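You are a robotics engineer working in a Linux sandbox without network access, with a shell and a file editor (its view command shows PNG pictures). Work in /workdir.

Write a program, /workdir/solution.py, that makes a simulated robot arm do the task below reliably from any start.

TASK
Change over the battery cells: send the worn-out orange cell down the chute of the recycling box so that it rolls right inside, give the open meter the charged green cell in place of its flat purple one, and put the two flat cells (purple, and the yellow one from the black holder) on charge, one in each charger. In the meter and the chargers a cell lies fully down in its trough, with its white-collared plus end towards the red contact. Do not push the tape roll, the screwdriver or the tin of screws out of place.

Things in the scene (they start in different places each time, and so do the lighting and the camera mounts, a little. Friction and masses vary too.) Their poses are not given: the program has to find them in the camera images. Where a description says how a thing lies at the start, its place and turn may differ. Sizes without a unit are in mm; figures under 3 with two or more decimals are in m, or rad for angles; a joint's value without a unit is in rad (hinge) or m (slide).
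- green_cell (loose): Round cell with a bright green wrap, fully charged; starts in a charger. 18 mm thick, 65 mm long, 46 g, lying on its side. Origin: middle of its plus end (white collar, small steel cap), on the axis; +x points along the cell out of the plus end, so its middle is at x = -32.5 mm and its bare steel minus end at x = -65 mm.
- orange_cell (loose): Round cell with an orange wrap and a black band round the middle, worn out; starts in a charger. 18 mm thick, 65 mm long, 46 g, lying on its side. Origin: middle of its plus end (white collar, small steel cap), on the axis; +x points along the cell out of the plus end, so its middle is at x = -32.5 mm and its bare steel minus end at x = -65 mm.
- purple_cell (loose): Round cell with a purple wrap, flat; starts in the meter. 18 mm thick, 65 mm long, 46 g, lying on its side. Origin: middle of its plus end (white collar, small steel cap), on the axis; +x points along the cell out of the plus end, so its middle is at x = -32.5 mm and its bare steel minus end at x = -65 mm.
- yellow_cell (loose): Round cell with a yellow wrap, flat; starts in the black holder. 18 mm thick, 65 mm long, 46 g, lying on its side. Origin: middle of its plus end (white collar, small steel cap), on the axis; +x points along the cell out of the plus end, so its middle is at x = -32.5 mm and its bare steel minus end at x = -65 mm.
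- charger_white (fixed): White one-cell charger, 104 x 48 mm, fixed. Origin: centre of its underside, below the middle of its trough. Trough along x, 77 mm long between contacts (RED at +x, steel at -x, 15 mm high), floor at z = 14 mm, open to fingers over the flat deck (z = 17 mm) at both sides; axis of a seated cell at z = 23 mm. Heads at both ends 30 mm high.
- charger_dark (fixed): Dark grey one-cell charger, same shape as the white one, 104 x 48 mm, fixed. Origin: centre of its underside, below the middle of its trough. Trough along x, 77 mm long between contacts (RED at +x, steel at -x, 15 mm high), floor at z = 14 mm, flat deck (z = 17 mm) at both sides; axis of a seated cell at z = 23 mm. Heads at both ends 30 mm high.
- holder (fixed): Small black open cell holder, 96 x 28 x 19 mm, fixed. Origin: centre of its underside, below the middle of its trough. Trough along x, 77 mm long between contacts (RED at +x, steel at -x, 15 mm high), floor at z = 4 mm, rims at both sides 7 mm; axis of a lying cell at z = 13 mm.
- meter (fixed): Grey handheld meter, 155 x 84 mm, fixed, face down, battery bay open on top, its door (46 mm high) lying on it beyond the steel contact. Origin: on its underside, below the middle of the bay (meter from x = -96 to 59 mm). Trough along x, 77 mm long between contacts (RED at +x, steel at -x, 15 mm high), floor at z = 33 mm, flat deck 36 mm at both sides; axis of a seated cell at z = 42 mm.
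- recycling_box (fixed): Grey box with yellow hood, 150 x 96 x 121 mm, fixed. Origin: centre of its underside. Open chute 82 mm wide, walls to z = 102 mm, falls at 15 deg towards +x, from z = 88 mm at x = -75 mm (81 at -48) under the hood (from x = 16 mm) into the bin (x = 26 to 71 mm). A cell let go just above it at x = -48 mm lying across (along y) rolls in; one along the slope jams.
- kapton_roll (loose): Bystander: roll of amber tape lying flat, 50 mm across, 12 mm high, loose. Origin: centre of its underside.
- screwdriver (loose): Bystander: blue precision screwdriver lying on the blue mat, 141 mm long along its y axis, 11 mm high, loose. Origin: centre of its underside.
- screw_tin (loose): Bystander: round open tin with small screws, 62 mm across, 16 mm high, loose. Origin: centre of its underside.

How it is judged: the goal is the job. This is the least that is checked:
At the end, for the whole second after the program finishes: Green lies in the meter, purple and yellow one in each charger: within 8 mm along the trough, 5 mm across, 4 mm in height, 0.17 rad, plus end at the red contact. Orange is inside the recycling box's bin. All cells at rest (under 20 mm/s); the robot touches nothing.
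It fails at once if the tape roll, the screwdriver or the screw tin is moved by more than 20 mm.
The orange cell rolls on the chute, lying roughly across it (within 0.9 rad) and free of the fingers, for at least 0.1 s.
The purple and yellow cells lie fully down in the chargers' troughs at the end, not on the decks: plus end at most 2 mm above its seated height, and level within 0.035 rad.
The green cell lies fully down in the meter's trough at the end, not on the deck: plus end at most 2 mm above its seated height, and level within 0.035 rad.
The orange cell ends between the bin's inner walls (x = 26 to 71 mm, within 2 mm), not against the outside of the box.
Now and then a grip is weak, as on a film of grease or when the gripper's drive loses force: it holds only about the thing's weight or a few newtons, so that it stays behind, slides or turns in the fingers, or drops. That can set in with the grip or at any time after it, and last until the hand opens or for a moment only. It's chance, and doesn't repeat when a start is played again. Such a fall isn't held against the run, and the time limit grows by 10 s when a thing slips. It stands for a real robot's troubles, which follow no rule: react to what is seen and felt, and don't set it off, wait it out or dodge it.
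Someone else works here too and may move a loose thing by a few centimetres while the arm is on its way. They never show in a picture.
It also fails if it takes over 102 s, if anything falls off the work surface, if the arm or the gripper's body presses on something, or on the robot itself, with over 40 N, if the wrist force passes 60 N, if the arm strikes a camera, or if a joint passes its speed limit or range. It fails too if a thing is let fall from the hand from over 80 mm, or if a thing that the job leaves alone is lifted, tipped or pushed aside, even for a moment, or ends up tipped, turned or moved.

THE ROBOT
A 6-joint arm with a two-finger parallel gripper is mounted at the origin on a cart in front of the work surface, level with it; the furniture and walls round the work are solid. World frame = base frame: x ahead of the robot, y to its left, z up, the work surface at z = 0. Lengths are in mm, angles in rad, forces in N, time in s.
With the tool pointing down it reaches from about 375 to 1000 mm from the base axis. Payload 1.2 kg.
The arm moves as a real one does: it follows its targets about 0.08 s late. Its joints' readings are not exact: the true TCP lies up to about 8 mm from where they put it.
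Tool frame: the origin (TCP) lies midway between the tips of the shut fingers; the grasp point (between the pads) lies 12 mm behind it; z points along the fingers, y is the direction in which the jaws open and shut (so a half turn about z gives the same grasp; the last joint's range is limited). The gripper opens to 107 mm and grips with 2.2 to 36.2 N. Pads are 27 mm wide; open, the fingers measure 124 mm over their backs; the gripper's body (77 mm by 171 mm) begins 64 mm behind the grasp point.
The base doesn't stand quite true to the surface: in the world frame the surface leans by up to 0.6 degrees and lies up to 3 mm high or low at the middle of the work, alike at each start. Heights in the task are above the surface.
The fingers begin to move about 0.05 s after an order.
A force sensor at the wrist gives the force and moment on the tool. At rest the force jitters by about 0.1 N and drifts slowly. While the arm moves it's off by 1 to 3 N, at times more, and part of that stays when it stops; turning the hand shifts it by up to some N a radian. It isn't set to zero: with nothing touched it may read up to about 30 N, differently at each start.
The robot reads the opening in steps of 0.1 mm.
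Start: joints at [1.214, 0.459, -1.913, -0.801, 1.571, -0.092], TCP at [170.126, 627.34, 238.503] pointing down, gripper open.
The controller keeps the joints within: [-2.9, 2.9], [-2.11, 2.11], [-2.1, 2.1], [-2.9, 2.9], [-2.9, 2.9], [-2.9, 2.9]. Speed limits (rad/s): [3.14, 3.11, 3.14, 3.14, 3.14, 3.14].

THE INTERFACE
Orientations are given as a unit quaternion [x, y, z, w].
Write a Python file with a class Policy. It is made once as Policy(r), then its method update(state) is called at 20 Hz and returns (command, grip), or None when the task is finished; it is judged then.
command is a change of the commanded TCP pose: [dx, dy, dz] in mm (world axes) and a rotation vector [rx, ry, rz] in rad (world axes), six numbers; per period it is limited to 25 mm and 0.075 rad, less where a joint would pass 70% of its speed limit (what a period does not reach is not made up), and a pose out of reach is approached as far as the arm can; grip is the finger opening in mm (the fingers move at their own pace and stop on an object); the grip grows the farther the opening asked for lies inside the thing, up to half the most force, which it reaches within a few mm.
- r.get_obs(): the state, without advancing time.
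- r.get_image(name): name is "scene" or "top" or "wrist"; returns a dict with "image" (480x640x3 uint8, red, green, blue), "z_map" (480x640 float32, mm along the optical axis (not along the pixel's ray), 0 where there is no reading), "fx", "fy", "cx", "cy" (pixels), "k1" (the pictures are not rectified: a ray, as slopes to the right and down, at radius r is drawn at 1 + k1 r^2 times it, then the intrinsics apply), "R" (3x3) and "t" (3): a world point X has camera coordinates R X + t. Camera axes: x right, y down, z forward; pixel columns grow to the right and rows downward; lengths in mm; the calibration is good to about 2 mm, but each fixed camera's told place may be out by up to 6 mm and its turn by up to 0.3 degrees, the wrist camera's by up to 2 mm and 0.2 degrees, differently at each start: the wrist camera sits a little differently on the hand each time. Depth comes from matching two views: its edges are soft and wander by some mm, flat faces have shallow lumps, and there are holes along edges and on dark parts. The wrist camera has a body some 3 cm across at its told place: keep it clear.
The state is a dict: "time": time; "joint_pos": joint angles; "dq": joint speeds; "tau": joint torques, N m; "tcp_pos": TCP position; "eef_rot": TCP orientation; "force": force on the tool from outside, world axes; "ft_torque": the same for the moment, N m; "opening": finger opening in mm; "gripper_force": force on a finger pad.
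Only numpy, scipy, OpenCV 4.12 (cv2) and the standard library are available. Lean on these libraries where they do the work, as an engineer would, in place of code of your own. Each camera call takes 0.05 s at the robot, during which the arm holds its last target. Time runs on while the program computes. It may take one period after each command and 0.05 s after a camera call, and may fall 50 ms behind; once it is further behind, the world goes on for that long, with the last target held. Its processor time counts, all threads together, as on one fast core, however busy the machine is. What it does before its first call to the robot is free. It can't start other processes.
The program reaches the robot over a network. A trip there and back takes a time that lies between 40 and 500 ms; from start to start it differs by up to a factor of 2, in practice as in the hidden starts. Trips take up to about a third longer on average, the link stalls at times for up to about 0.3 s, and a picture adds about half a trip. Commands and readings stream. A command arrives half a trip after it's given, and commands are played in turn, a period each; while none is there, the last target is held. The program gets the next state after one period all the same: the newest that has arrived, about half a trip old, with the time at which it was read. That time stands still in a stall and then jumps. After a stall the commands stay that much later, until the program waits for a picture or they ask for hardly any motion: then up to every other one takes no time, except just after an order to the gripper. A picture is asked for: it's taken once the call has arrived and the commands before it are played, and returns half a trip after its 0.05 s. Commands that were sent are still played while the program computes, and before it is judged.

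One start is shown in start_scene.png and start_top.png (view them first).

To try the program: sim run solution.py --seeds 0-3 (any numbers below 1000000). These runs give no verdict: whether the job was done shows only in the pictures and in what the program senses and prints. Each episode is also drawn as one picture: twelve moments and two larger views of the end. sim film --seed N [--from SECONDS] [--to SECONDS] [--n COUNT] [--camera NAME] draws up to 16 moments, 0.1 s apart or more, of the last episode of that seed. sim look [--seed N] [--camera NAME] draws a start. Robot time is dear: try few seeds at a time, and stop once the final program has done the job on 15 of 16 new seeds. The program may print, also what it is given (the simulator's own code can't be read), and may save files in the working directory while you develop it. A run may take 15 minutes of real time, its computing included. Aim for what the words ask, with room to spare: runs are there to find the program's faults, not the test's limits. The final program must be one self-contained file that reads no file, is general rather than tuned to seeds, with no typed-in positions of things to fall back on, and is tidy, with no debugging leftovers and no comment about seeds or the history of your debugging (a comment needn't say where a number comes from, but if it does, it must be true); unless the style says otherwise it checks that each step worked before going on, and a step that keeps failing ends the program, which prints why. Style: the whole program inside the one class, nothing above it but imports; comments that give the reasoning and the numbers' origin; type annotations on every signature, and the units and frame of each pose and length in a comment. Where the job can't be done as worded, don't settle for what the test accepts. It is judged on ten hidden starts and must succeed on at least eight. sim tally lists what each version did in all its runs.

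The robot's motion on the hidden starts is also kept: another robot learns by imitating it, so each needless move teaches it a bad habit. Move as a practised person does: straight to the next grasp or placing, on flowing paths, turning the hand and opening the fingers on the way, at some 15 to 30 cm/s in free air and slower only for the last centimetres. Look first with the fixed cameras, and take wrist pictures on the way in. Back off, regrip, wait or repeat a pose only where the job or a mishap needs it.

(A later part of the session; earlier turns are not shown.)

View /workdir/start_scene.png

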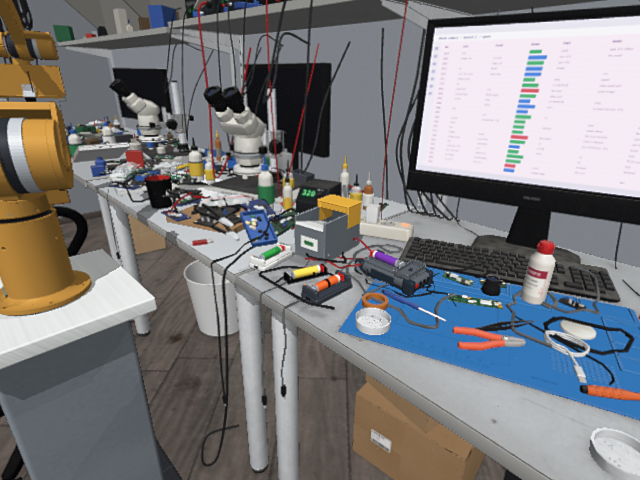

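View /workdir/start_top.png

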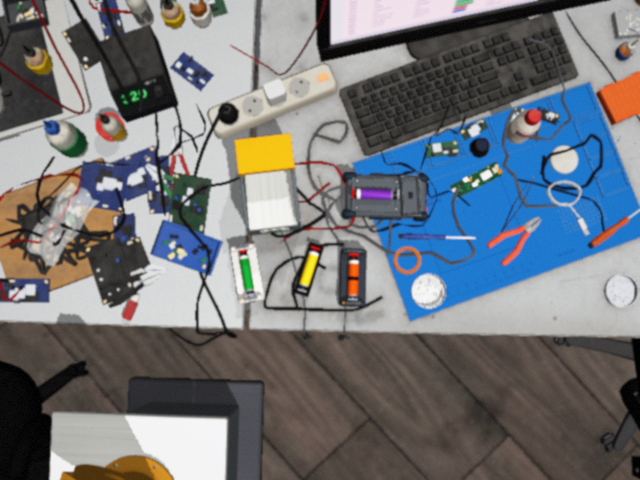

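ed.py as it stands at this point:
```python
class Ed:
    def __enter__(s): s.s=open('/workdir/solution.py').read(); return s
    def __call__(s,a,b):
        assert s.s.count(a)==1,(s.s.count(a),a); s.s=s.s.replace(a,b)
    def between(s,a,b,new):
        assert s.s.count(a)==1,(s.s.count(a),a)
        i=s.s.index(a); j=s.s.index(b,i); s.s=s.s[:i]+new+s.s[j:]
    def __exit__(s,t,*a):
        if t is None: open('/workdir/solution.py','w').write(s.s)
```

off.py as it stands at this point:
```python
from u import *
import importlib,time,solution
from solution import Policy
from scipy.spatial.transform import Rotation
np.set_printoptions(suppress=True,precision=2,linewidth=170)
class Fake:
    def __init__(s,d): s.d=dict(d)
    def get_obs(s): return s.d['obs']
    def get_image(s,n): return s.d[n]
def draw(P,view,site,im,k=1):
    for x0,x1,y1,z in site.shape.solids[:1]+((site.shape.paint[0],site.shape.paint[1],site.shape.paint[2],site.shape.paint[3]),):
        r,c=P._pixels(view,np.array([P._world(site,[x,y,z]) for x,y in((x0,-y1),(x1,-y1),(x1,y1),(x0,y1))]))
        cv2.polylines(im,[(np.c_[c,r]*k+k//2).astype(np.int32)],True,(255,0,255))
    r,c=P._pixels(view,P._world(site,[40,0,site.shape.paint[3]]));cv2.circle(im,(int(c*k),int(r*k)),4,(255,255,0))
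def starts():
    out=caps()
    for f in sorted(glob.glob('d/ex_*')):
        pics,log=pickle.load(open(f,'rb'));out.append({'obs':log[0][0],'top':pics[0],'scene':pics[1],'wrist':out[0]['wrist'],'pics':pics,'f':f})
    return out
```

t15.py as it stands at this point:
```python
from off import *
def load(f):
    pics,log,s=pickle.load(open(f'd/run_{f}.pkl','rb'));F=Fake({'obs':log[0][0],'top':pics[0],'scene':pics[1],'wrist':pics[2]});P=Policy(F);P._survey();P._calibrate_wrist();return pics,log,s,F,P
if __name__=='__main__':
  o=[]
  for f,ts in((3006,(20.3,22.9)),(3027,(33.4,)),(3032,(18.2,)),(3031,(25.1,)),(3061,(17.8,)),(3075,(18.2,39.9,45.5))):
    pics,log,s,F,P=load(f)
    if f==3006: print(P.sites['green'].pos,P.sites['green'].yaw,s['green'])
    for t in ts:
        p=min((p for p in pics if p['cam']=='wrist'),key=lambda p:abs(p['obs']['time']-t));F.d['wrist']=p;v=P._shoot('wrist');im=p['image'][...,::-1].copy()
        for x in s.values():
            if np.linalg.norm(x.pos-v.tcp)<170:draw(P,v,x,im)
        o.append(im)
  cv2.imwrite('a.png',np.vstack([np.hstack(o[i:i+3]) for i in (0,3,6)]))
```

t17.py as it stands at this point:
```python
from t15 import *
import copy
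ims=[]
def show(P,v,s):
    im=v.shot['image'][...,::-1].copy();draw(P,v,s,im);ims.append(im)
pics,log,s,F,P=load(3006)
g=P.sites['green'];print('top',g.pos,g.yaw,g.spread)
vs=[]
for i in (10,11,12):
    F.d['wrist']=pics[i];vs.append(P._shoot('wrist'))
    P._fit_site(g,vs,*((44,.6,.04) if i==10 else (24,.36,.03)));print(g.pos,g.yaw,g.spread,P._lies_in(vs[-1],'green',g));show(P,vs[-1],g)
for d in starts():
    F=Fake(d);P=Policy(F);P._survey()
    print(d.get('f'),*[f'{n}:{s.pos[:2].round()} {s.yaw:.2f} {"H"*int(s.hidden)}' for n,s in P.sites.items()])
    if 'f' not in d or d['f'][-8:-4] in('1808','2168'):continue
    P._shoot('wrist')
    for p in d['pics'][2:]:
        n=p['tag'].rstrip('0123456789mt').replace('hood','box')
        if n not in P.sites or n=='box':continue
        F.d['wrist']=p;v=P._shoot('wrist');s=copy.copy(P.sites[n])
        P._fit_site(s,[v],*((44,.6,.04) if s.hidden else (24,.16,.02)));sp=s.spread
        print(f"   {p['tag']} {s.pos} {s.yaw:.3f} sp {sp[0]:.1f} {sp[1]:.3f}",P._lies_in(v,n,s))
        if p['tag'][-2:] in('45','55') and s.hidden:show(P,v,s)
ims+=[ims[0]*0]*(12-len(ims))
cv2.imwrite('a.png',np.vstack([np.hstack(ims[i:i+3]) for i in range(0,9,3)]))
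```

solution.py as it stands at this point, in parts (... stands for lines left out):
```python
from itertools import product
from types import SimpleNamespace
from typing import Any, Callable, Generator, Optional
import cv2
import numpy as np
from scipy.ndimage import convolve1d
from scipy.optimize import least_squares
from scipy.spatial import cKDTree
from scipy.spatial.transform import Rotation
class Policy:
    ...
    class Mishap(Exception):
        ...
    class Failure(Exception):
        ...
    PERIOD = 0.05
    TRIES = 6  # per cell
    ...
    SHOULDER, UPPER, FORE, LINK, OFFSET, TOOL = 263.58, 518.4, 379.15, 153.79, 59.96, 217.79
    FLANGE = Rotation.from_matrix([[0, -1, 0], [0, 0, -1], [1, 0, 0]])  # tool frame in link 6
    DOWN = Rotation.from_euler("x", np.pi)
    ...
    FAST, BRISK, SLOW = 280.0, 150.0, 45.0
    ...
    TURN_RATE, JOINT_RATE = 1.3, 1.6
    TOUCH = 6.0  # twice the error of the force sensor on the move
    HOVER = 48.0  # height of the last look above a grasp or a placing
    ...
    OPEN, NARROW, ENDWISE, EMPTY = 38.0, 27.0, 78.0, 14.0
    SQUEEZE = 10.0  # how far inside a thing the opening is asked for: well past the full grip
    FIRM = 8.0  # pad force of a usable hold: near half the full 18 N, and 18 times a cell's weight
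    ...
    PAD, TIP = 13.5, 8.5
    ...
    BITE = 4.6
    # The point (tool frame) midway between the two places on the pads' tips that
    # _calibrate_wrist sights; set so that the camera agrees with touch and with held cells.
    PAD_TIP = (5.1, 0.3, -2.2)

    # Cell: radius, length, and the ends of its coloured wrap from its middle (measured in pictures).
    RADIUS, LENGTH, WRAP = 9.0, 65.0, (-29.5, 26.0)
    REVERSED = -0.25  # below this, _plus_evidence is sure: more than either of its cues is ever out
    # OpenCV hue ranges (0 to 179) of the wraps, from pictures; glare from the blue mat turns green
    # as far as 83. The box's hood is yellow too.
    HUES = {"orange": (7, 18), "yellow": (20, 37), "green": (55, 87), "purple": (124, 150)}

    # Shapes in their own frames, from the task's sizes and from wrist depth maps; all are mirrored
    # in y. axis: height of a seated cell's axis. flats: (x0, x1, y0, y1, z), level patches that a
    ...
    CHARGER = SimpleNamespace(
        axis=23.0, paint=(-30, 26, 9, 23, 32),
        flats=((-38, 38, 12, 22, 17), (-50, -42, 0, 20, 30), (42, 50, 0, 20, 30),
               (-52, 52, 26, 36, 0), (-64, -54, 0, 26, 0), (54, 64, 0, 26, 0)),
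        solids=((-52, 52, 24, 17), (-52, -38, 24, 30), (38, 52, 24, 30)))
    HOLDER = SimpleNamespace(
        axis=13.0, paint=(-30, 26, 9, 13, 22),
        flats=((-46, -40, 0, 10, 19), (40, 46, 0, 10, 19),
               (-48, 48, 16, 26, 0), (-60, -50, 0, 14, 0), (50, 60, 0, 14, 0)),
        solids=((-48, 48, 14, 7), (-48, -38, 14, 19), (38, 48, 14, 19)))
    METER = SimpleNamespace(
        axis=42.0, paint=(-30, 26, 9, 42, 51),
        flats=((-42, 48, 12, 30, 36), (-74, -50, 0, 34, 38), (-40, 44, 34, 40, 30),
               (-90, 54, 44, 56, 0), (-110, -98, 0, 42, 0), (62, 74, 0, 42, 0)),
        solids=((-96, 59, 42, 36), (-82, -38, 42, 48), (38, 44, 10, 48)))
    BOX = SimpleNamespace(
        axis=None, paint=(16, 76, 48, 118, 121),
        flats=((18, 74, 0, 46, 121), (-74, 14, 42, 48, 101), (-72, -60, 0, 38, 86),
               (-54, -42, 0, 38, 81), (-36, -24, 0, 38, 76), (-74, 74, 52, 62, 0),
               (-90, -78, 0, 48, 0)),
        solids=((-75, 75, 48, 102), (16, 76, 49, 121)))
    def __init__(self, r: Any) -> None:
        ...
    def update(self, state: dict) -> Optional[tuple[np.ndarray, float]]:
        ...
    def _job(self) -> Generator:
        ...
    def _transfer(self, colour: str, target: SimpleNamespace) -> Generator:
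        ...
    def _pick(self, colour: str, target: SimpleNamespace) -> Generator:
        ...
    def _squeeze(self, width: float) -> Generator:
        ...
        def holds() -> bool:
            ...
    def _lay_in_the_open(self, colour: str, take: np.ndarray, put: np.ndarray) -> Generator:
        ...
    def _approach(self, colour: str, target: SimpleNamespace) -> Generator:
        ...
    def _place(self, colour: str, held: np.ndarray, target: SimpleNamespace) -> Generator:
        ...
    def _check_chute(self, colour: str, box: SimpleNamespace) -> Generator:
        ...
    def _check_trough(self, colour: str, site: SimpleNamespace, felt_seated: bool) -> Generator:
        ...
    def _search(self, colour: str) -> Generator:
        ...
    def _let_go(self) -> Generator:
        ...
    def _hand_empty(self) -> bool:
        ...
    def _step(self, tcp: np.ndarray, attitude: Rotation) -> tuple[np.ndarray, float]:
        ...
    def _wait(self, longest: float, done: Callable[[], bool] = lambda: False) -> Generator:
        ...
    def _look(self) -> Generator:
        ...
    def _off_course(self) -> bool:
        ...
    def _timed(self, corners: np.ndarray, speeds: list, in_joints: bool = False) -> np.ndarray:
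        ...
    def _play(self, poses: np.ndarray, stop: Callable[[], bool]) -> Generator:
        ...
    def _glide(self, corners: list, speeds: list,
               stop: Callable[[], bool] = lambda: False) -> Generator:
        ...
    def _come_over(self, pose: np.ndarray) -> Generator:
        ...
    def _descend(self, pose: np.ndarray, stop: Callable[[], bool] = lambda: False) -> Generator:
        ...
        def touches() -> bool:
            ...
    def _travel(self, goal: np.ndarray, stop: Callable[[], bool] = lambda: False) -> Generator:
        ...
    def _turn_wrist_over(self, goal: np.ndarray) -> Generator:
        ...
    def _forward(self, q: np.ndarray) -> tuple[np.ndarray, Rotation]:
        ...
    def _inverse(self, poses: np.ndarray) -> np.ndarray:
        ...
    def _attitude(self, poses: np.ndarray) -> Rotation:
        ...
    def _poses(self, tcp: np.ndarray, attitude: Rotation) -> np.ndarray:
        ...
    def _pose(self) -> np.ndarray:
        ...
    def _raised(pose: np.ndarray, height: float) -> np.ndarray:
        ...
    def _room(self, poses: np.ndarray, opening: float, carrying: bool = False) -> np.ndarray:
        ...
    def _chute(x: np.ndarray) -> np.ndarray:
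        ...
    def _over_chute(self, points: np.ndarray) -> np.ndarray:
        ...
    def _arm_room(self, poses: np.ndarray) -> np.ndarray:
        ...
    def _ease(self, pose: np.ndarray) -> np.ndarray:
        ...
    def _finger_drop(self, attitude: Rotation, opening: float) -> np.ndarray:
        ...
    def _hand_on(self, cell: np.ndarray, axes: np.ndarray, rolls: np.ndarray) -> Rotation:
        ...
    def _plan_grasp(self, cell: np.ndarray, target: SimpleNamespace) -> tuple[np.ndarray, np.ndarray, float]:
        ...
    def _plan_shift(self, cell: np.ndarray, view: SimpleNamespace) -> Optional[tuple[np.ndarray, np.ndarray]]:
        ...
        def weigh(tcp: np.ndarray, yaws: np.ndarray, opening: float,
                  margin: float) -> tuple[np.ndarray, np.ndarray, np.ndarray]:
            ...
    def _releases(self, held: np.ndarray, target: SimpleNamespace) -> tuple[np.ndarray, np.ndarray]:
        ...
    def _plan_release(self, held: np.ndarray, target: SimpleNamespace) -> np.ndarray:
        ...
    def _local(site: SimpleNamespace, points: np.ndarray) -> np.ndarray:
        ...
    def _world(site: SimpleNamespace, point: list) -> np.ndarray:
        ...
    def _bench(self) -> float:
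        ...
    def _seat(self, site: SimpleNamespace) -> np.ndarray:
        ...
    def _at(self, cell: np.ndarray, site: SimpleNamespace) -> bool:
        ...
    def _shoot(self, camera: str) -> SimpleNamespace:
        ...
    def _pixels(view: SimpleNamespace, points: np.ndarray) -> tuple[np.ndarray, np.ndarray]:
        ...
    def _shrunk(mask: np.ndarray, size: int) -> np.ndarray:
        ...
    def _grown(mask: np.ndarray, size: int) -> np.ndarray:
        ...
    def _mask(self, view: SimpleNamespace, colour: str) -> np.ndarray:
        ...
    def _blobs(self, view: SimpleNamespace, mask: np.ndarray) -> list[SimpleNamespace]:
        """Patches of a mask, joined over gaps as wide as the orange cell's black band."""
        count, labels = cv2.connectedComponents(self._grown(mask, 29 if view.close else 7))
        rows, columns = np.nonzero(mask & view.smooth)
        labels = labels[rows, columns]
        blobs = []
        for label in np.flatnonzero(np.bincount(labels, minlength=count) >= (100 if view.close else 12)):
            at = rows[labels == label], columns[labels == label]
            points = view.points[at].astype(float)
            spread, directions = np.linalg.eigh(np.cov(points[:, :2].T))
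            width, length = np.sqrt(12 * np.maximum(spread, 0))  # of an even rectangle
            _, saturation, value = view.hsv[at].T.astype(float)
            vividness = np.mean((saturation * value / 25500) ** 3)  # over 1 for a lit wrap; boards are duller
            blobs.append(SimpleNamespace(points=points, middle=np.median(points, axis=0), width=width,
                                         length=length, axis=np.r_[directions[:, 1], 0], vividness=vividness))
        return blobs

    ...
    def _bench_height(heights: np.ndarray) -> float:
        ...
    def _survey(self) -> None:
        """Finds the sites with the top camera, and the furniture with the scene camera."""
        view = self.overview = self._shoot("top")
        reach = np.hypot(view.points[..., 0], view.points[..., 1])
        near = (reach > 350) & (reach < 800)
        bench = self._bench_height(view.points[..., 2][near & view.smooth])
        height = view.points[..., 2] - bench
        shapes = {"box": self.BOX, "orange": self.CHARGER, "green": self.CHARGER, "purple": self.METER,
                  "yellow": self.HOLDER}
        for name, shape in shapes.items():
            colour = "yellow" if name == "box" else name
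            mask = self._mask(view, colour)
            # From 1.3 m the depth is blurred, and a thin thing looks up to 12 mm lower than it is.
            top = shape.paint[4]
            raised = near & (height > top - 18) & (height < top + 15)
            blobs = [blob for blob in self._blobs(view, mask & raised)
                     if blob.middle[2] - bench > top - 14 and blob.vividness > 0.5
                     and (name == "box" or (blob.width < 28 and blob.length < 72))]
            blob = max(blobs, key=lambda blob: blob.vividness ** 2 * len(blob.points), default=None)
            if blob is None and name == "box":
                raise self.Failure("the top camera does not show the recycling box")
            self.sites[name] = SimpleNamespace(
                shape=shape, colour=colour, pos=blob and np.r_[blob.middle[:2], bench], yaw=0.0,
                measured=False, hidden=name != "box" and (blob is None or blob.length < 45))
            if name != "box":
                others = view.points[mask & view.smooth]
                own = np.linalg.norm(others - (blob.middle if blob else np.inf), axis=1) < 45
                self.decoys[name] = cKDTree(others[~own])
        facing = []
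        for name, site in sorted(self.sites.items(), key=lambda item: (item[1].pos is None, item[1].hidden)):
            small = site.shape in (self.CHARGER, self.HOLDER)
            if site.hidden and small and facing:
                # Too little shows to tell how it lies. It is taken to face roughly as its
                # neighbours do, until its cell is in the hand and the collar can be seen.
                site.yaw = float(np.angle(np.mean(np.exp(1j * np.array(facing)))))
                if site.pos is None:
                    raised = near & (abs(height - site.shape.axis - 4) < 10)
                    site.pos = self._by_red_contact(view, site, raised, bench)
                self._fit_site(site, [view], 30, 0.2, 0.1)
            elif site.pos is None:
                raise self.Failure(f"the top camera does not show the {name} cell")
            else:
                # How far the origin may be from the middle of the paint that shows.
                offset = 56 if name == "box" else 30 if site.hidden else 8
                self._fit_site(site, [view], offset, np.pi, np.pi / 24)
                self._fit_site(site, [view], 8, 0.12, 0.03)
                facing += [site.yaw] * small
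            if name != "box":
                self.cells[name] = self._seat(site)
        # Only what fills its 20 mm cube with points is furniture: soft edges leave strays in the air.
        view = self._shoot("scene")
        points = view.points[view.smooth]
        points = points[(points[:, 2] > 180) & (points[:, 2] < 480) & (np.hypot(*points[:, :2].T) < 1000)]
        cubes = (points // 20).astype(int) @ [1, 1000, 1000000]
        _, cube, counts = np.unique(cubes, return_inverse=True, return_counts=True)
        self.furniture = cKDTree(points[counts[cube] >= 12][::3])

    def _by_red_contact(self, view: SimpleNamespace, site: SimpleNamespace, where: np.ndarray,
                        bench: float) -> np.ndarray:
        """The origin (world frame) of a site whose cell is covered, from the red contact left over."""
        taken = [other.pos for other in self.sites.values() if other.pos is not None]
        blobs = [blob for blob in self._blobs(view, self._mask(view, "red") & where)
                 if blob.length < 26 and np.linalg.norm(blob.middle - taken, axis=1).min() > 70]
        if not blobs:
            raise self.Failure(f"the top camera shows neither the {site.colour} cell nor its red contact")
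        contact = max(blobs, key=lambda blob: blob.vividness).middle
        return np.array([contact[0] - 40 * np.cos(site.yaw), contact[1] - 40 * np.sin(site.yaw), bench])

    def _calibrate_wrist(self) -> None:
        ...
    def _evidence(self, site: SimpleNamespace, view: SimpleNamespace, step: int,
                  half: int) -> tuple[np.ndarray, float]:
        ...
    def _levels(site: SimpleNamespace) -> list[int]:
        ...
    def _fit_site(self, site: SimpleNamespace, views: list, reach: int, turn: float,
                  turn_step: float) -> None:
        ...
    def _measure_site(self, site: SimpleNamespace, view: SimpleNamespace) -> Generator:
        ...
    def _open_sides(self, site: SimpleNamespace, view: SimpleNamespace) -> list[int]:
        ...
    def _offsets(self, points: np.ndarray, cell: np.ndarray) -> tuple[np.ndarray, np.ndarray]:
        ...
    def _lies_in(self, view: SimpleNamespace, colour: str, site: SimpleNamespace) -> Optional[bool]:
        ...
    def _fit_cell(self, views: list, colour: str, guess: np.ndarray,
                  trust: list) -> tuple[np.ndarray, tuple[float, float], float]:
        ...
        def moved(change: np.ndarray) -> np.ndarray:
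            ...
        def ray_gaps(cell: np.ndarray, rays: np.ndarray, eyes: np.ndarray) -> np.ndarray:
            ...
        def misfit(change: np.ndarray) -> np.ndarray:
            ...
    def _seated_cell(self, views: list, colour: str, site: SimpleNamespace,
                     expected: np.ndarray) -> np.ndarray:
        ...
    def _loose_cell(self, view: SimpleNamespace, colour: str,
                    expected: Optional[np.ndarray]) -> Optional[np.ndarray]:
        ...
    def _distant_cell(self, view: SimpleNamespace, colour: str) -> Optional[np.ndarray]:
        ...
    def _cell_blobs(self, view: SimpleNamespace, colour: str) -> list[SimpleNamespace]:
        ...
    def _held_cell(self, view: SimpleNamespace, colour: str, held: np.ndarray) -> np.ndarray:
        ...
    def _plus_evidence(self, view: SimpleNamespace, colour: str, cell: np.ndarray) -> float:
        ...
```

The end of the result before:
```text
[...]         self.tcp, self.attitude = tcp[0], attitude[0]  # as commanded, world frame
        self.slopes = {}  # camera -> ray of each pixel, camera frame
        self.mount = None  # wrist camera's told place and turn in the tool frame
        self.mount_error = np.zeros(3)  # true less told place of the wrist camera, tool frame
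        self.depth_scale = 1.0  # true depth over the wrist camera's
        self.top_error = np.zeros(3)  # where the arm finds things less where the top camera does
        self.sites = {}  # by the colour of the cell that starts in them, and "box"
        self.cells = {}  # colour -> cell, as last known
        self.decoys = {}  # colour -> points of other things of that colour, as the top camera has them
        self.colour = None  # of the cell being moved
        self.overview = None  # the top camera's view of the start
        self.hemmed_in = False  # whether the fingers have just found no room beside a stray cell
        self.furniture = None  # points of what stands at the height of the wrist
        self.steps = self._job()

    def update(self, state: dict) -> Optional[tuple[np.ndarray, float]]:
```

```bash
cd /workdir && python3 - <<'E'
from ed import Ed
with Ed() as rep:
    rep("# below this, _plus_evidence is sure: more than either of its cues is ever out","# below this, both cues of _plus_evidence say that a cell is the wrong way round")
E
sim run solution.py --seeds 200-207 | tee f1.txt | grep -v "printed\|drawn"
cat > ends.py <<'E'
import sys,glob,cv2,numpy as np,os
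o=[]
for s in sys.argv[1:]:
    im=cv2.imread(max(glob.glob(f'pics/film_*_{s}.png'),key=os.path.getmtime))[675:]
    w=im[:400,120:520];t=cv2.resize(im[110:330,730:1030],(545,400),interpolation=cv2.INTER_CUBIC)
    x=np.hstack([w,t]);cv2.putText(x,s,(5,30),0,1,(0,255,255),2);o.append(x)
o+=[o[0]*0]*(len(o)%2)
cv2.imwrite('a.png',np.vstack([np.hstack(o[i:i+2]) for i in range(0,len(o),2)]))
E
python3 ends.py 200 201 202 203 204 205 206 207
```

View /workdir/a.png

```text
seed 200: ran (30.71 s, 0.26 s of it while the program computed)
  peaks (forces smoothed over 0.04 s; joint_speed as a share of its limit): {'wrist_N': 1.2, 'joint_speed': 0.47}
    All four cells are in place after 29.3 s.
seed 201: ran (1.57 s, 0.17 s of it while the program computed)
  peaks (forces smoothed over 0.04 s; joint_speed as a share of its limit): {'wrist_N': 0.01, 'joint_speed': 0.0}
    Stopped at 0.0 s: the top camera shows neither the green cell nor its red contact.
seed 202: ran (31.25 s, 0.24 s of it while the program computed)
  peaks (forces smoothed over 0.04 s; joint_speed as a share of its limit): {'wrist_N': 1.55, 'joint_speed': 0.46}
    All four cells are in place after 29.9 s.
seed 203: ran (31.85 s, 0.23 s of it while the program computed)
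  peaks (forces smoothed over 0.04 s; joint_speed as a share of its limit): {'wrist_N': 1.64, 'joint_speed': 0.45}
    All four cells are in place after 30.5 s.
seed 204: ran (31.19 s, 0.49 s of it while the program computed)
  peaks (forces smoothed over 0.04 s; joint_speed as a share of its limit): {'wrist_N': 1.2, 'joint_speed': 0.46}
    All four cells are in place after 29.9 s.
seed 205: ran (36.83 s, 0.28 s of it while the program computed)
  peaks (forces smoothed over 0.04 s; joint_speed as a share of its limit): {'wrist_N': 1.95, 'joint_speed': 0.46}
    All four cells are in place after 35.5 s.
seed 206: ran (31.72 s, 0.26 s of it while the program computed)
  peaks (forces smoothed over 0.04 s; joint_speed as a share of its limit): {'wrist_N': 1.68, 'joint_speed': 0.46}
    All four cells are in place after 30.4 s.
seed 207: ran (31.45 s, 0.17 s of it while the program computed)
  peaks (forces smoothed over 0.04 s; joint_speed as a share of its limit): {'wrist_N': 1.18, 'joint_speed': 0.45}
    All four cells are in place after 30.1 s.
8 run
Traceback (most recent call last):
  File "/workdir/ends.py", line 4, in <module>
    im=cv2.imread(max(glob.glob(f'pics/film_*_{s}.png'),key=os.path.getmtime))[675:]
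                  ~~~^^^^^^^^^^^^^^^^^^^^^^^^^^^^^^^^^^^^^^^^^^^^^^^^^^^^^^^^
ValueError: max() iterable argument is empty
```

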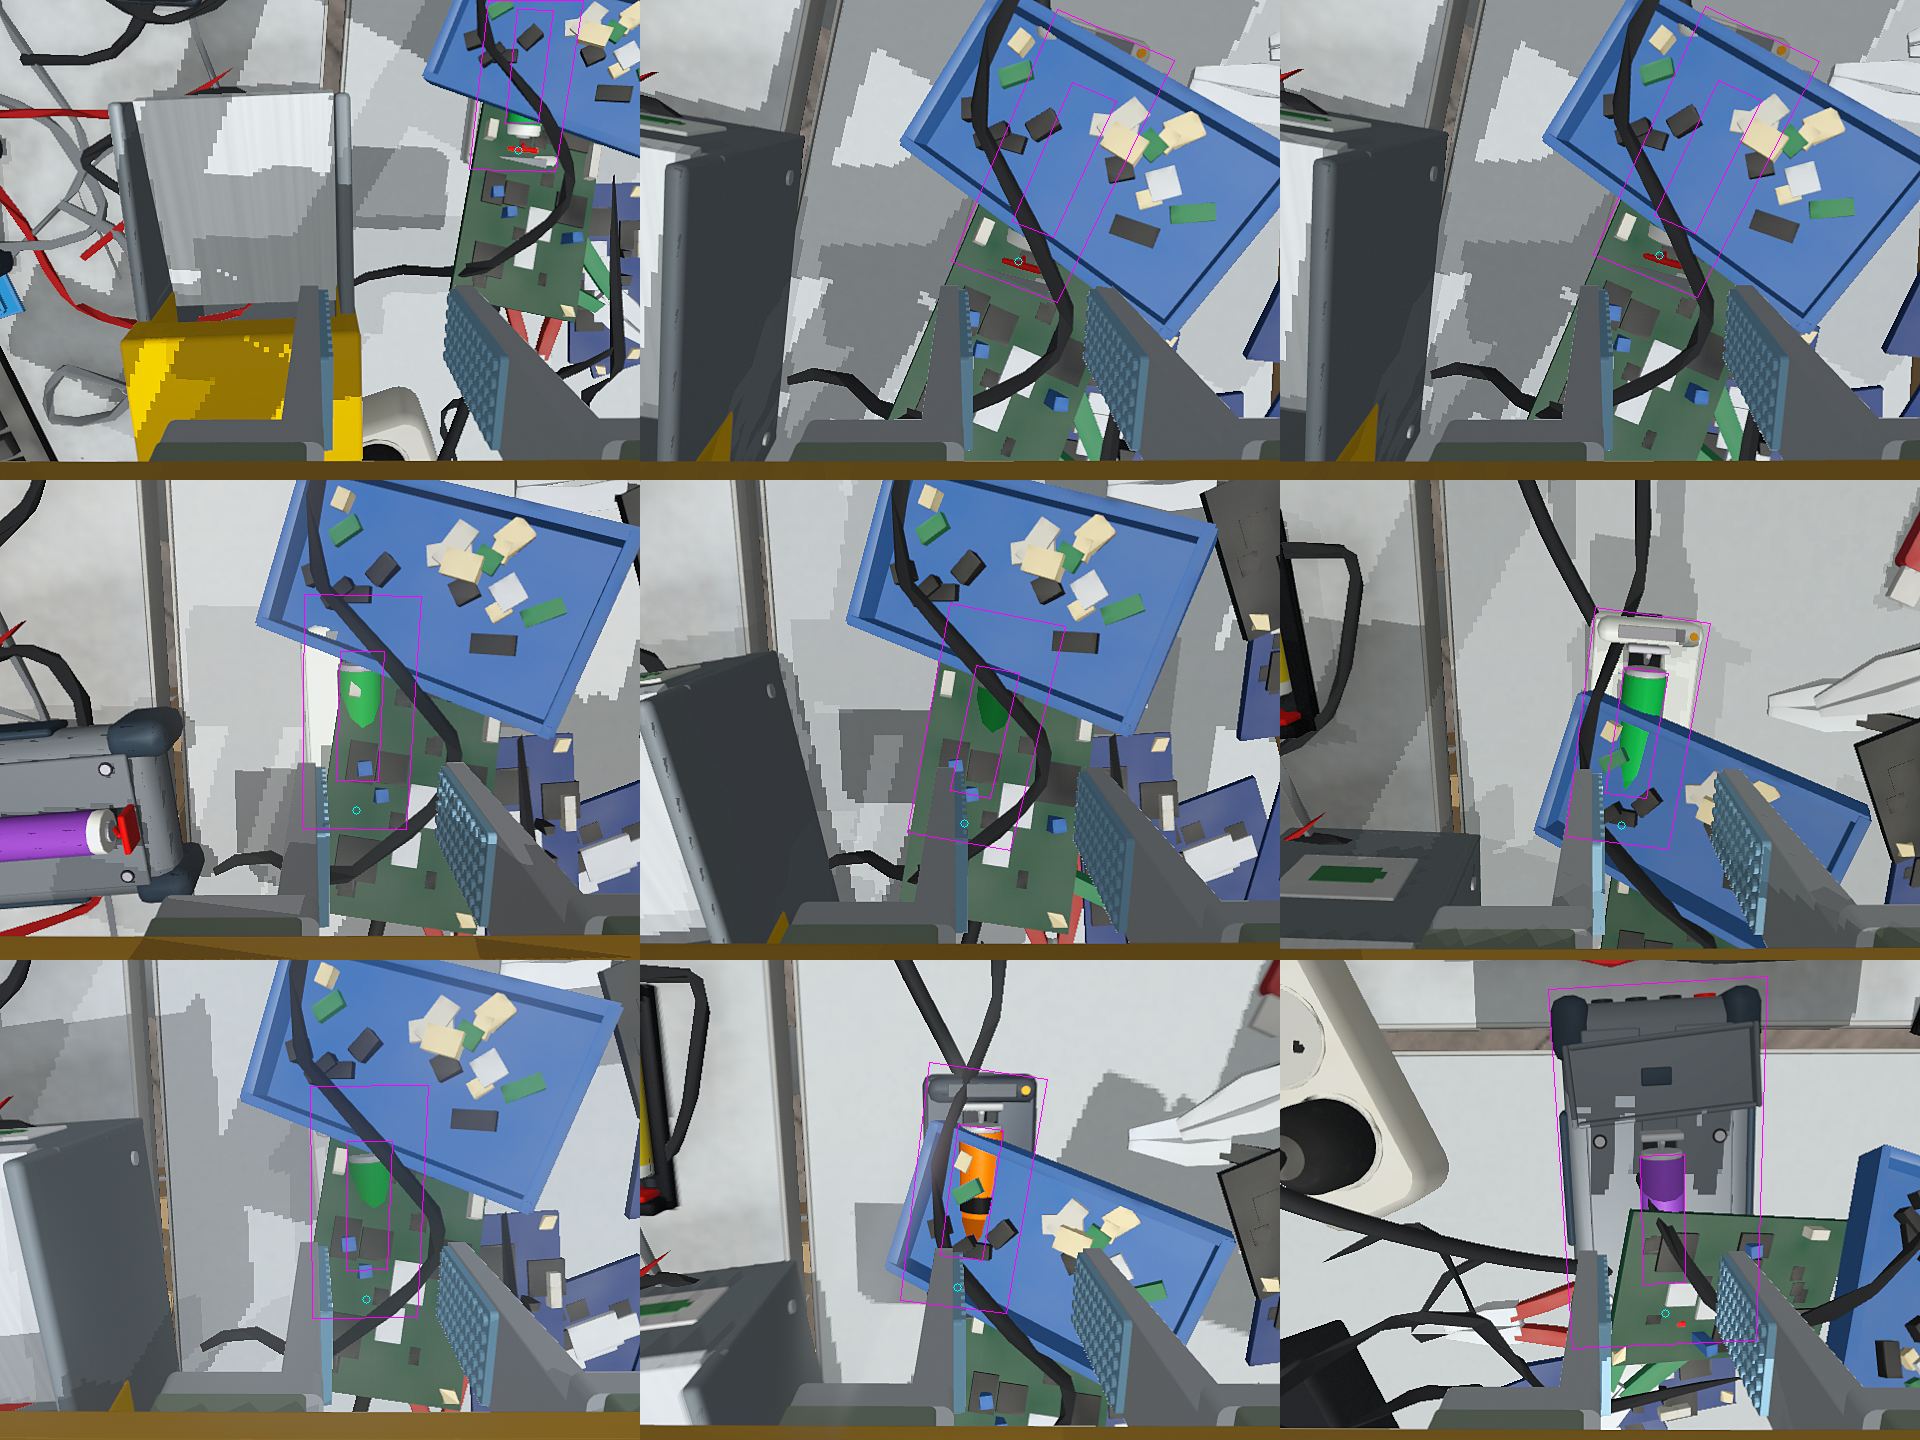

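```bash
cd /workdir && grep drawn f1.txt | head -3; ls -t pics | head -9; cat cap.py; sim run cap.py --seeds 201 | tail -4; ls -t d | head -2
```

```text
seed 200 drawn, picture: /workdir/pics/film_80_200.png
seed 202 drawn, picture: /workdir/pics/film_80_202.png
seed 203 drawn, picture: /workdir/pics/film_80_203.png
film_80_207.png
film_80_206.png
film_80_205.png
film_80_204.png
film_80_203.png
film_80_202.png
film_80_200.png
film_72_134.png
film_72_133.png
import numpy as np, pickle, time, os
class Policy:
    def __init__(s, r):
        s.r=r
        o=r.get_obs(); print(o)
        d={'obs':o}
        for n in ('top','scene','wrist'):
            d[n]=r.get_image(n)
            print(n, r.get_obs()['time'], {k:v for k,v in d[n].items() if k not in('image','z_map')})
        i=len([f for f in os.listdir('/workdir/d') if f.startswith('cap')])
        pickle.dump(d,open('/workdir/d/cap%d_%d.pkl'%(i,os.getpid()),'wb'))
    def update(s, st):
        return None
    wrist 0.3167 {'fx': 522.888533019033, 'fy': 522.888533019033, 'cx': 312.3876152485869, 'cy': 239.68384663848317, 'k1': -0.00881072295069242, 'R': array([[ 0.96506638, -0.262003  , -0.00114567],
           [-0.25292214, -0.93274138,  0.25695117],
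           [-0.06839059, -0.24768517, -0.96642371]]), 't': array([ 22.93516499, 593.50536632, 566.86045229])}
1 run
cap10_4557.pkl
run_4202.pkl
```

```bash
cd /workdir && cat > t28.py <<'E'
from off import *
d=caps()[-1];P=Policy(Fake(d))
try:P._survey()
except Exception as e:print(e)
for n,s in P.sites.items():print(n,s.pos,s.yaw,s.hidden)
v=P.overview;sc=P._shoot('scene')
o=[]
for w,k in ((v,5),(sc,6)):
    r,c=P._pixels(w,np.array([470,-130,20.]));h=300//k
    o.append(cv2.resize(w.shot['image'][r-h:r+h,c-h*4//3:c+h*4//3,::-1],(800,600),interpolation=cv2.INTER_CUBIC))
    for col in('green','red'):
        for b in P._blobs(w,P._mask(w,col)):
            if 330<b.middle[0]<620 and -450<b.middle[1]<0:print(col,len(b.points),b.middle,'%.0f %.0f %.2f'%(b.width,b.length,b.vividness))
    print()
cv2.imwrite('a.png',np.hstack(o))
E
python3 t28.py
```

View /workdir/a.png

```text
the top camera shows neither the green cell nor its red contact
box [ 509.55 -176.1    -7.5 ] -0.14336327526758177 False
orange [ 389.12 -380.03   -8.5 ] -0.06041734145816888 False
green None 0.00839527365331832 True
purple [ 555.62 -439.91   -7.5 ] 1.6160451225355559 False
yellow [ 414.43 -305.56   -8.5 ] 0.07720788876480551 False
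green 58 [563.11 -38.26  23.06] 14 45 0.10
red 87 [607.98 -43.91   2.73] 37 38 0.65
red 20 [ 618.78 -296.51    1.26] 2 31 0.32
red 14 [ 615.03 -252.17   -2.19] 5 38 0.19
red 16 [ 569.89 -316.54  -11.65] 2 33 0.28
red 24 [ 550.94 -400.13   28.01] 5 14 1.65
red 15 [ 550.81 -257.03   -7.54] 3 22 0.43
red 26 [ 503.52 -366.44    3.11] 13 51 0.33
red 29 [ 496.86 -299.17   -2.77] 5 35 0.36
red 42 [ 454.41 -302.26    3.17] 7 19 1.08
red 32 [ 429.11 -382.01   12.82] 7 15 1.19

red 99 [ 504.68 -303.27    6.35] 144 211 0.76
red 27 [ 429.82 -388.86   23.63] 7 20 1.89
```

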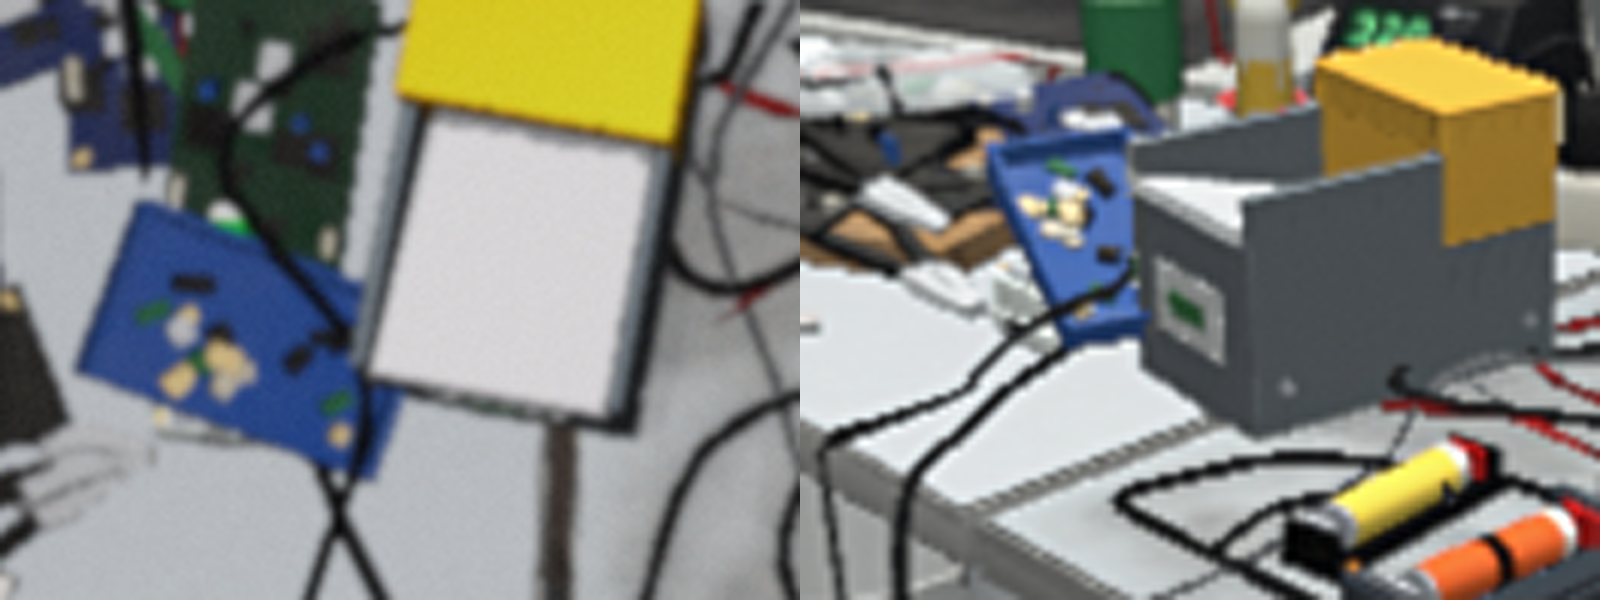

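```bash
cd /workdir && cat > t29.py <<'E'
from t15 import *
def specks(P,v,col,lo):
    m=P._mask(v,col);n,l=cv2.connectedComponents(P._grown(m,3))
    for i in range(1,n):
        k=(l==i)&m;p=v.points[k&(v.shot['z_map']>0)]
        if len(p)==0:continue
        c=np.median(p,0)
        if 330<c[0]<620 and -450<c[1]<0:
            h=v.hsv[k].astype(float);viv=(h[:,1]*h[:,2]/25500)**3
            if viv.max()>lo:print('  ',col,k.sum(),(k&v.smooth).sum(),c,'%.2f %.2f %.1f'%(viv.mean(),viv.max(),viv.sum()))
d=caps()[-1];P=Policy(Fake(d));v=P._shoot('top');specks(P,v,'green',.2);print()
for f in (3006,4152,4153,4154):
    pics,log,s,F,P=load(f);print(f,s['green'].pos);specks(P,P.overview,'green',.2)
E
python3 t29.py
```

```text
   green 12 9 [492.47 -72.97  37.74] 0.69 1.41 8.3

3006 [504.19 -92.82  -3.5 ]
   green 30 30 [583.52 -33.85  32.31] 0.22 0.34 6.5
   green 43 43 [561.05 -35.56  35.95] 0.20 0.30 8.7
   green 13 13 [465.21 -40.29  57.58] 0.19 0.24 2.4
   green 12 12 [ 437.88 -101.46   24.24] 0.21 0.25 2.5
4152 [ 510.12 -105.89   -4.19]
   green 10 10 [581.59 -44.41  23.51] 0.18 0.21 1.8
   green 91 91 [ 499.68 -105.12   18.86] 1.55 3.59 140.6
4153 [516.92 -97.78  -4.03]
   green 71 71 [501.15 -98.5   33.67] 1.62 3.06 115.4
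4154 [518.2  -93.36  -4.48]
   green 7 7 [582.1  -37.77  22.88] 0.17 0.22 1.2
   green 80 76 [501.09 -86.55  27.82] 1.38 3.01 110.4
```

```bash
cd /workdir && python3 - <<'E'
from ed import Ed
with Ed() as rep:
    rep(">= (100 if view.close else 12)):",">= (100 if view.close else 5)):")
    rep('''            # From 1.3 m the depth is blurred, and a thin thing looks up to 12 mm lower than it is.
''','''            # From 1.3 m the depth is blurred: a thin thing looks up to 12 mm lower than it is, and
            # a sliver as high as what covers the rest.
''')
    rep("(height < top + 15)","(height < top + 22)")
    rep('''                 if blob.length < 26 and np.linalg.norm(blob.middle - taken, axis=1).min() > 70]''',
        '''                 if len(blob.points) >= 12 and blob.length < 26
                 and np.linalg.norm(blob.middle - taken, axis=1).min() > 70]''')
E
python3 t17.py > after3.txt; diff after3.txt ref.txt | cut -c1-200; sim run dev.py --seeds 201 > o2.txt; cat o2.txt | cut -c1-170
```

```text
12c12
< None box:[ 569. -213.] 0.14  orange:[ 406. -389.] 0.15  green:[488. -92.] 0.27 H purple:[ 558. -431.] 1.57  yellow:[ 406. -299.] 0.17 
---
> None box:[ 569. -213.] 0.14  orange:[ 406. -389.] 0.15  green:[486. -92.] 0.29 H purple:[ 558. -431.] 1.57  yellow:[ 406. -299.] 0.17 
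15d14
< None box:[ 510. -176.] -0.14  orange:[ 389. -380.] -0.06  green:[468. -91.] 0.09 H purple:[ 556. -440.] 1.62  yellow:[ 414. -306.] 0.08 
33,36c32,35
< d/ex_2030.pkl box:[ 569. -213.] 0.14  orange:[ 406. -389.] 0.15  green:[488. -92.] 0.27 H purple:[ 558. -431.] 1.57  yellow:[ 406. -299.] 0.17 
<    green130 [513.85 -96.95  -4.64] -0.211 sp 9.5 0.084 None
<    green45 [511.66 -96.04  -4.54] -0.195 sp 8.8 0.098 True
<    greent [518.67 -96.28  -4.3 ] -0.170 sp 10.6 0.103 None
---
> d/ex_2030.pkl box:[ 569. -213.] 0.14  orange:[ 406. -389.] 0.15  green:[486. -92.] 0.29 H purple:[ 558. -431.] 1.57  yellow:[ 406. -299.] 0.17 
>    green130 [514.29 -96.98  -4.64] -0.208 sp 9.3 0.083 None
>    green45 [511.64 -95.98  -4.54] -0.195 sp 8.7 0.094 True
>    greent [518.44 -96.22  -4.3 ] -0.169 sp 10.4 0.102 None
seed 201: ran (41.56 s, 1.19 s of it while the program computed)
  peaks (forces smoothed over 0.04 s; joint_speed as a share of its limit): {'wrist_N': 1.84, 'joint_speed': 0.51}
  printed:
    6.3 seated orange [ 382.98 -383.87   19.11] -0.08 d [-0.02 -0.27  0.08] 0.00 [0.58 0.01]  1
    9.8 held [ 0.   0.  -4.6 -1.   0.   0. ] -> [-0.4  -0.21 -4.36 -1.   -0.   -0.  ] 
    13.4 seated purple [ 547.44 -443.63   36.46] 1.64 d [ 0.05  0.   -0.08] 0.00 [0.71 0.01]  1
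    16.7 held [ 0.   0.  -4.6 -1.   0.   0. ] -> [ 0.02 -0.01 -4.51 -1.   -0.   -0.01] 
    17.9 down [ 383.15 -383.87   15.2     3.06    0.      0.01] left 0.0 dF [ 0.34 -0.97  0.15] room [1.64] [115.9]
    18.1 placed purple [ 0.   -0.14 -0.11] yaw 0.001 pitch -0.003 [-29.63  25.48]
    24.2 plus 0.00
    24.2 loose green [450.22 -63.21  69.01   0.44   0.74   0.51]
    25.7 loose green None
    25.7 s, green cell: it is not where it was; trying again.
    26.4 plus 0.00
    26.4 loose green [451.95 -63.04  53.35  -0.59  -0.79  -0.18]
    27.1 plus 0.00
    27.1 loose green [450.37 -62.96  51.75  -0.58  -0.76  -0.28]
    27.5 loose green None
    27.5 s, green cell: it is not where it was; trying again.
    28.2 plus 0.00
    28.2 loose green [451.03 -58.07  55.44   0.29   0.94   0.18]
    29.1 plus 0.00
    29.1 loose green [567.75 -40.33  25.15  -0.74   0.67   0.01]
    30.6 plus 0.00
    30.6 loose green [479.35 -72.62  18.79  -1.     0.07   0.  ]
    33.0 plus 0.00
    33.0 loose green [446.91 -59.75  51.43  -0.94  -0.26  -0.23]
    34.0 plus 0.00
    34.0 loose green [451.1  -61.04  54.3   -0.25  -0.94  -0.22]
    36.2 loose green None
    36.2 s, green cell: it is not where it was; trying again.
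    36.8 loose green None
    36.8 distant None
    36.8 distant None
    38.0 loose green None
    38.0 distant None
    38.0 distant None
    39.0 loose green None
    39.0 distant None
    39.0 distant None
    Stopped at 40.2 s: the green cell is nowhere to be seen.
    pid 4643 mount [ 0.25  1.05 -0.49] top [-5.92 -3.58  4.53]
seed 201 drawn, picture: /workdir/pics/film_82_201.png
1 run
```

```bash
cd /workdir && cat > t30.py <<'E'
from t15 import *
pics,log,s,F,P=load(4643)
g=P.sites['green'];g.pos=g.pos+[-5.92,-3.58,4.53];print('top',g.pos,g.yaw)
vs=[];ims=[]
for i,p in enumerate(pics):
    if p['cam']=='wrist' and 19<p['obs']['time']<24.5:
        F.d['wrist']=p;v=P._shoot('wrist');vs.append(v)
        P._fit_site(g,vs,*((44,.6,.04) if len(vs)==1 else (24,.36,.03)));print(i,v.tcp,g.pos,g.yaw,g.spread,P._lies_in(v,'green',g))
        im=p['image'][...,::-1].copy();m=P._mask(v,'green');im[m]=(0,0,255);draw(P,v,g,im);ims+=[im,p['image'][...,::-1]]
cv2.imwrite('a.png',np.vstack([np.hstack(ims[::2]),np.hstack(ims[1::2])]))
E
python3 t30.py
```

View /workdir/a.png

```text
top [461.87 -94.77  -4.97] 0.08736113924604752
9 [461.37 -94.8   66.13] [506.36 -92.93  -3.5 ] 0.5491742075191808 (np.float64(5.18918576876362), np.float64(0.11608326258431269)) False
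10 [ 591.51 -146.16  147.83] [507.33 -79.18  -3.5 ] 0.3297052003969947 (np.float64(13.79741431795928), np.float64(0.1717667086132927)) None
11 [519.29  19.96 147.92] [514.3  -78.01  -3.5 ] 0.03311323384791923 (np.float64(8.988997694573309), np.float64(0.07679372625842412)) None
```

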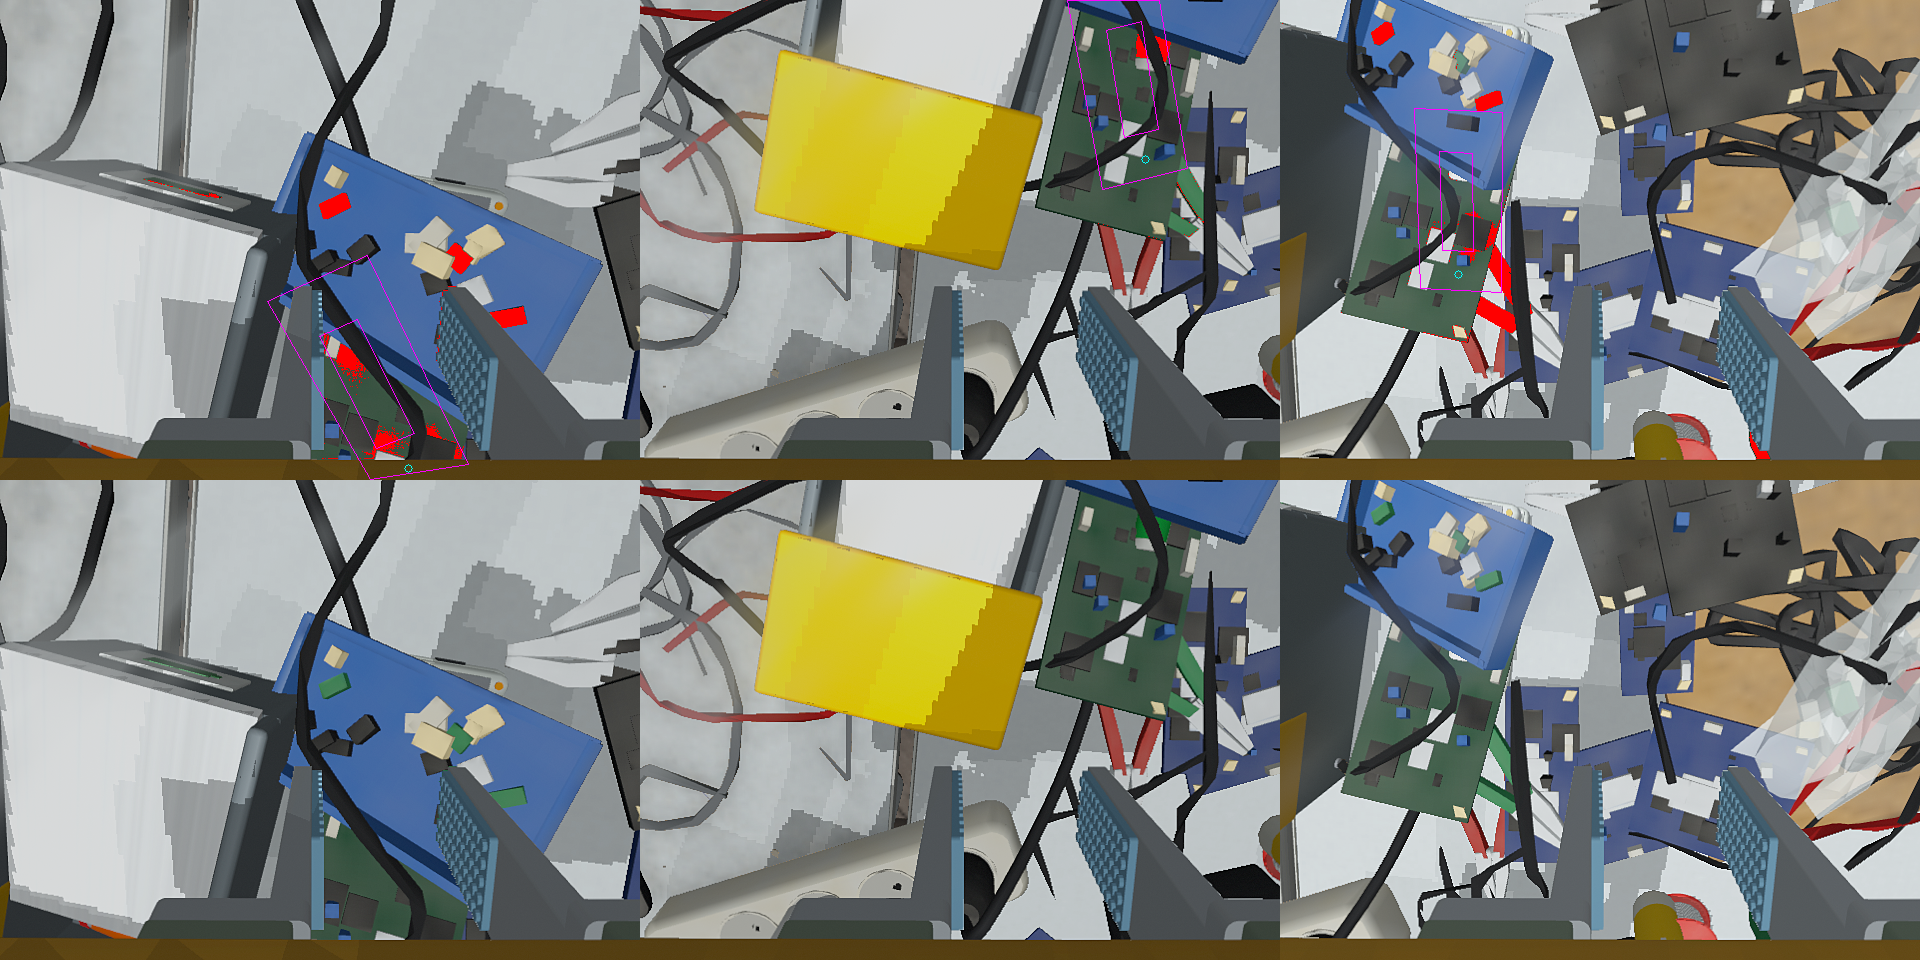

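```bash
cd /workdir && cat > t31.py <<'E'
from t15 import *
out=[]
def stat(P,v,tag):
    hued=P._shrunk(cv2.inRange(v.hsv,(55,60,70),(87,255,255)),3);h=v.hsv[hued].astype(float)
    if len(h)<200:return
    i=np.argsort(h[:,1])[-200:];out.append((h[i,1].min(),np.median(h[i,2]),np.median(h[i,0]),tag,np.median(v.points[hued][i],0).round()))
for f in sorted(glob.glob('d/run_*')):
    try: pics,log,s,F,P=load(f[6:-4])
    except Exception as e: continue
    for p in pics[3:]:
        if p['cam']=='wrist':F.d['wrist']=p;stat(P,P._shoot('wrist'),f[6:-4]+' %.0f'%p['obs']['time'])
for d in starts():
    if 'f' in d:
        F=Fake(d);P=Policy(F);P._shoot('wrist')
        for p in d['pics'][2:]:
            if p['image'].shape and p.get('tag','').startswith(('green','orange','purple')):F.d['wrist']=p;stat(P,P._shoot('wrist'),d['f'][5:9]+p['tag'])
a=np.array([o[:2] for o in out]);print(np.histogram(a[:,0],np.arange(60,260,10)))
for o in sorted(out,key=lambda o:o[0]):
    if 128<o[0]<185:print(*o)
E
python3 t31.py | cut -c1-120
```

```text
(array([ 1,  0,  3, 39,  9, 21, 25, 12,  4,  6,  6,  4,  4, 10, 19, 15, 56, 69, 18]), array([ 60,  70,  80,  90, 100, 11
129.0 146.0 71.0 3006 25 [438. -71.  52.]
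129.0 146.0 71.0 3006 26 [438. -71.  53.]
129.0 146.0 71.0 3006 28 [438. -71.  53.]
129.0 146.0 71.0 3006 29 [438. -71.  52.]
129.0 144.5 71.0 3482 34 [436. -73.  53.]
129.0 137.0 70.0 4643 28 [438. -69.  54.]
130.0 134.0 70.0 4643 28 [439. -68.  53.]
130.0 105.0 72.0 2064purple130 [444. -65.  28.]
131.0 128.0 70.0 4643 27 [441. -68.  53.]
132.0 144.0 71.0 4643 26 [571. -36.  54.]
132.0 128.0 70.0 4643 29 [488. -70.  36.]
132.0 127.0 70.0 4643 33 [439. -70.  54.]
133.0 159.0 70.0 3006 20 [482. -96.  26.]
133.0 126.0 70.0 4643 21 [438. -71.  53.]
135.0 95.0 71.0 4643 37 [437. -72.  32.]
136.0 95.0 71.0 4643 36 [437. -72.  32.]
137.0 83.0 67.0 2060orange45 [ 475. -237.   36.]
139.0 82.0 67.0 4152 22 [ 478. -432.   36.]
140.0 92.0 72.0 4643 26 [626. 102.  30.]
141.0 83.0 68.0 3996 38 [ 476. -236.   36.]
141.0 83.0 67.0 4152 7 [ 478. -440.   37.]
149.0 172.0 65.0 4202 25 [ 425. -272.   28.]
151.0 138.0 66.0 3995 22 [ 377. -199.   28.]
152.0 193.0 66.0 3995 10 [ 396. -197.   28.]
154.0 191.0 66.0 3995 12 [ 405. -197.   28.]
154.0 90.0 72.0 4154 33 [ 430. -112.   30.]
159.0 118.5 73.0 3027 21 [ 429. -111.   32.]
159.0 114.0 73.0 3027 22 [ 429. -111.   31.]
160.0 117.0 79.0 4152 15 [ 574. -573.    1.]
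162.0 131.0 75.0 1962purpleup [ 575. -564.   -1.]
164.0 131.0 75.0 1962purple55m [ 575. -569.   -1.]
164.0 131.0 75.0 1962purple55 [ 576. -567.   -1.]
167.0 96.0 72.0 2060oranget [456. -54.  35.]
168.0 125.0 75.0 1962purple150 [ 574. -581.   -1.]
172.0 177.0 67.0 3997 23 [ 413. -299.   27.]
177.0 174.0 68.0 2028green130 [ 489. -105.   26.]
178.0 170.0 68.0 2028green45 [ 487. -104.   26.]
179.0 182.0 70.0 4153 16 [494. -95.  27.]
181.0 176.0 69.0 4153 15 [495. -95.  28.]
181.0 181.0 70.0 2032green130 [499. -96.  27.]
```

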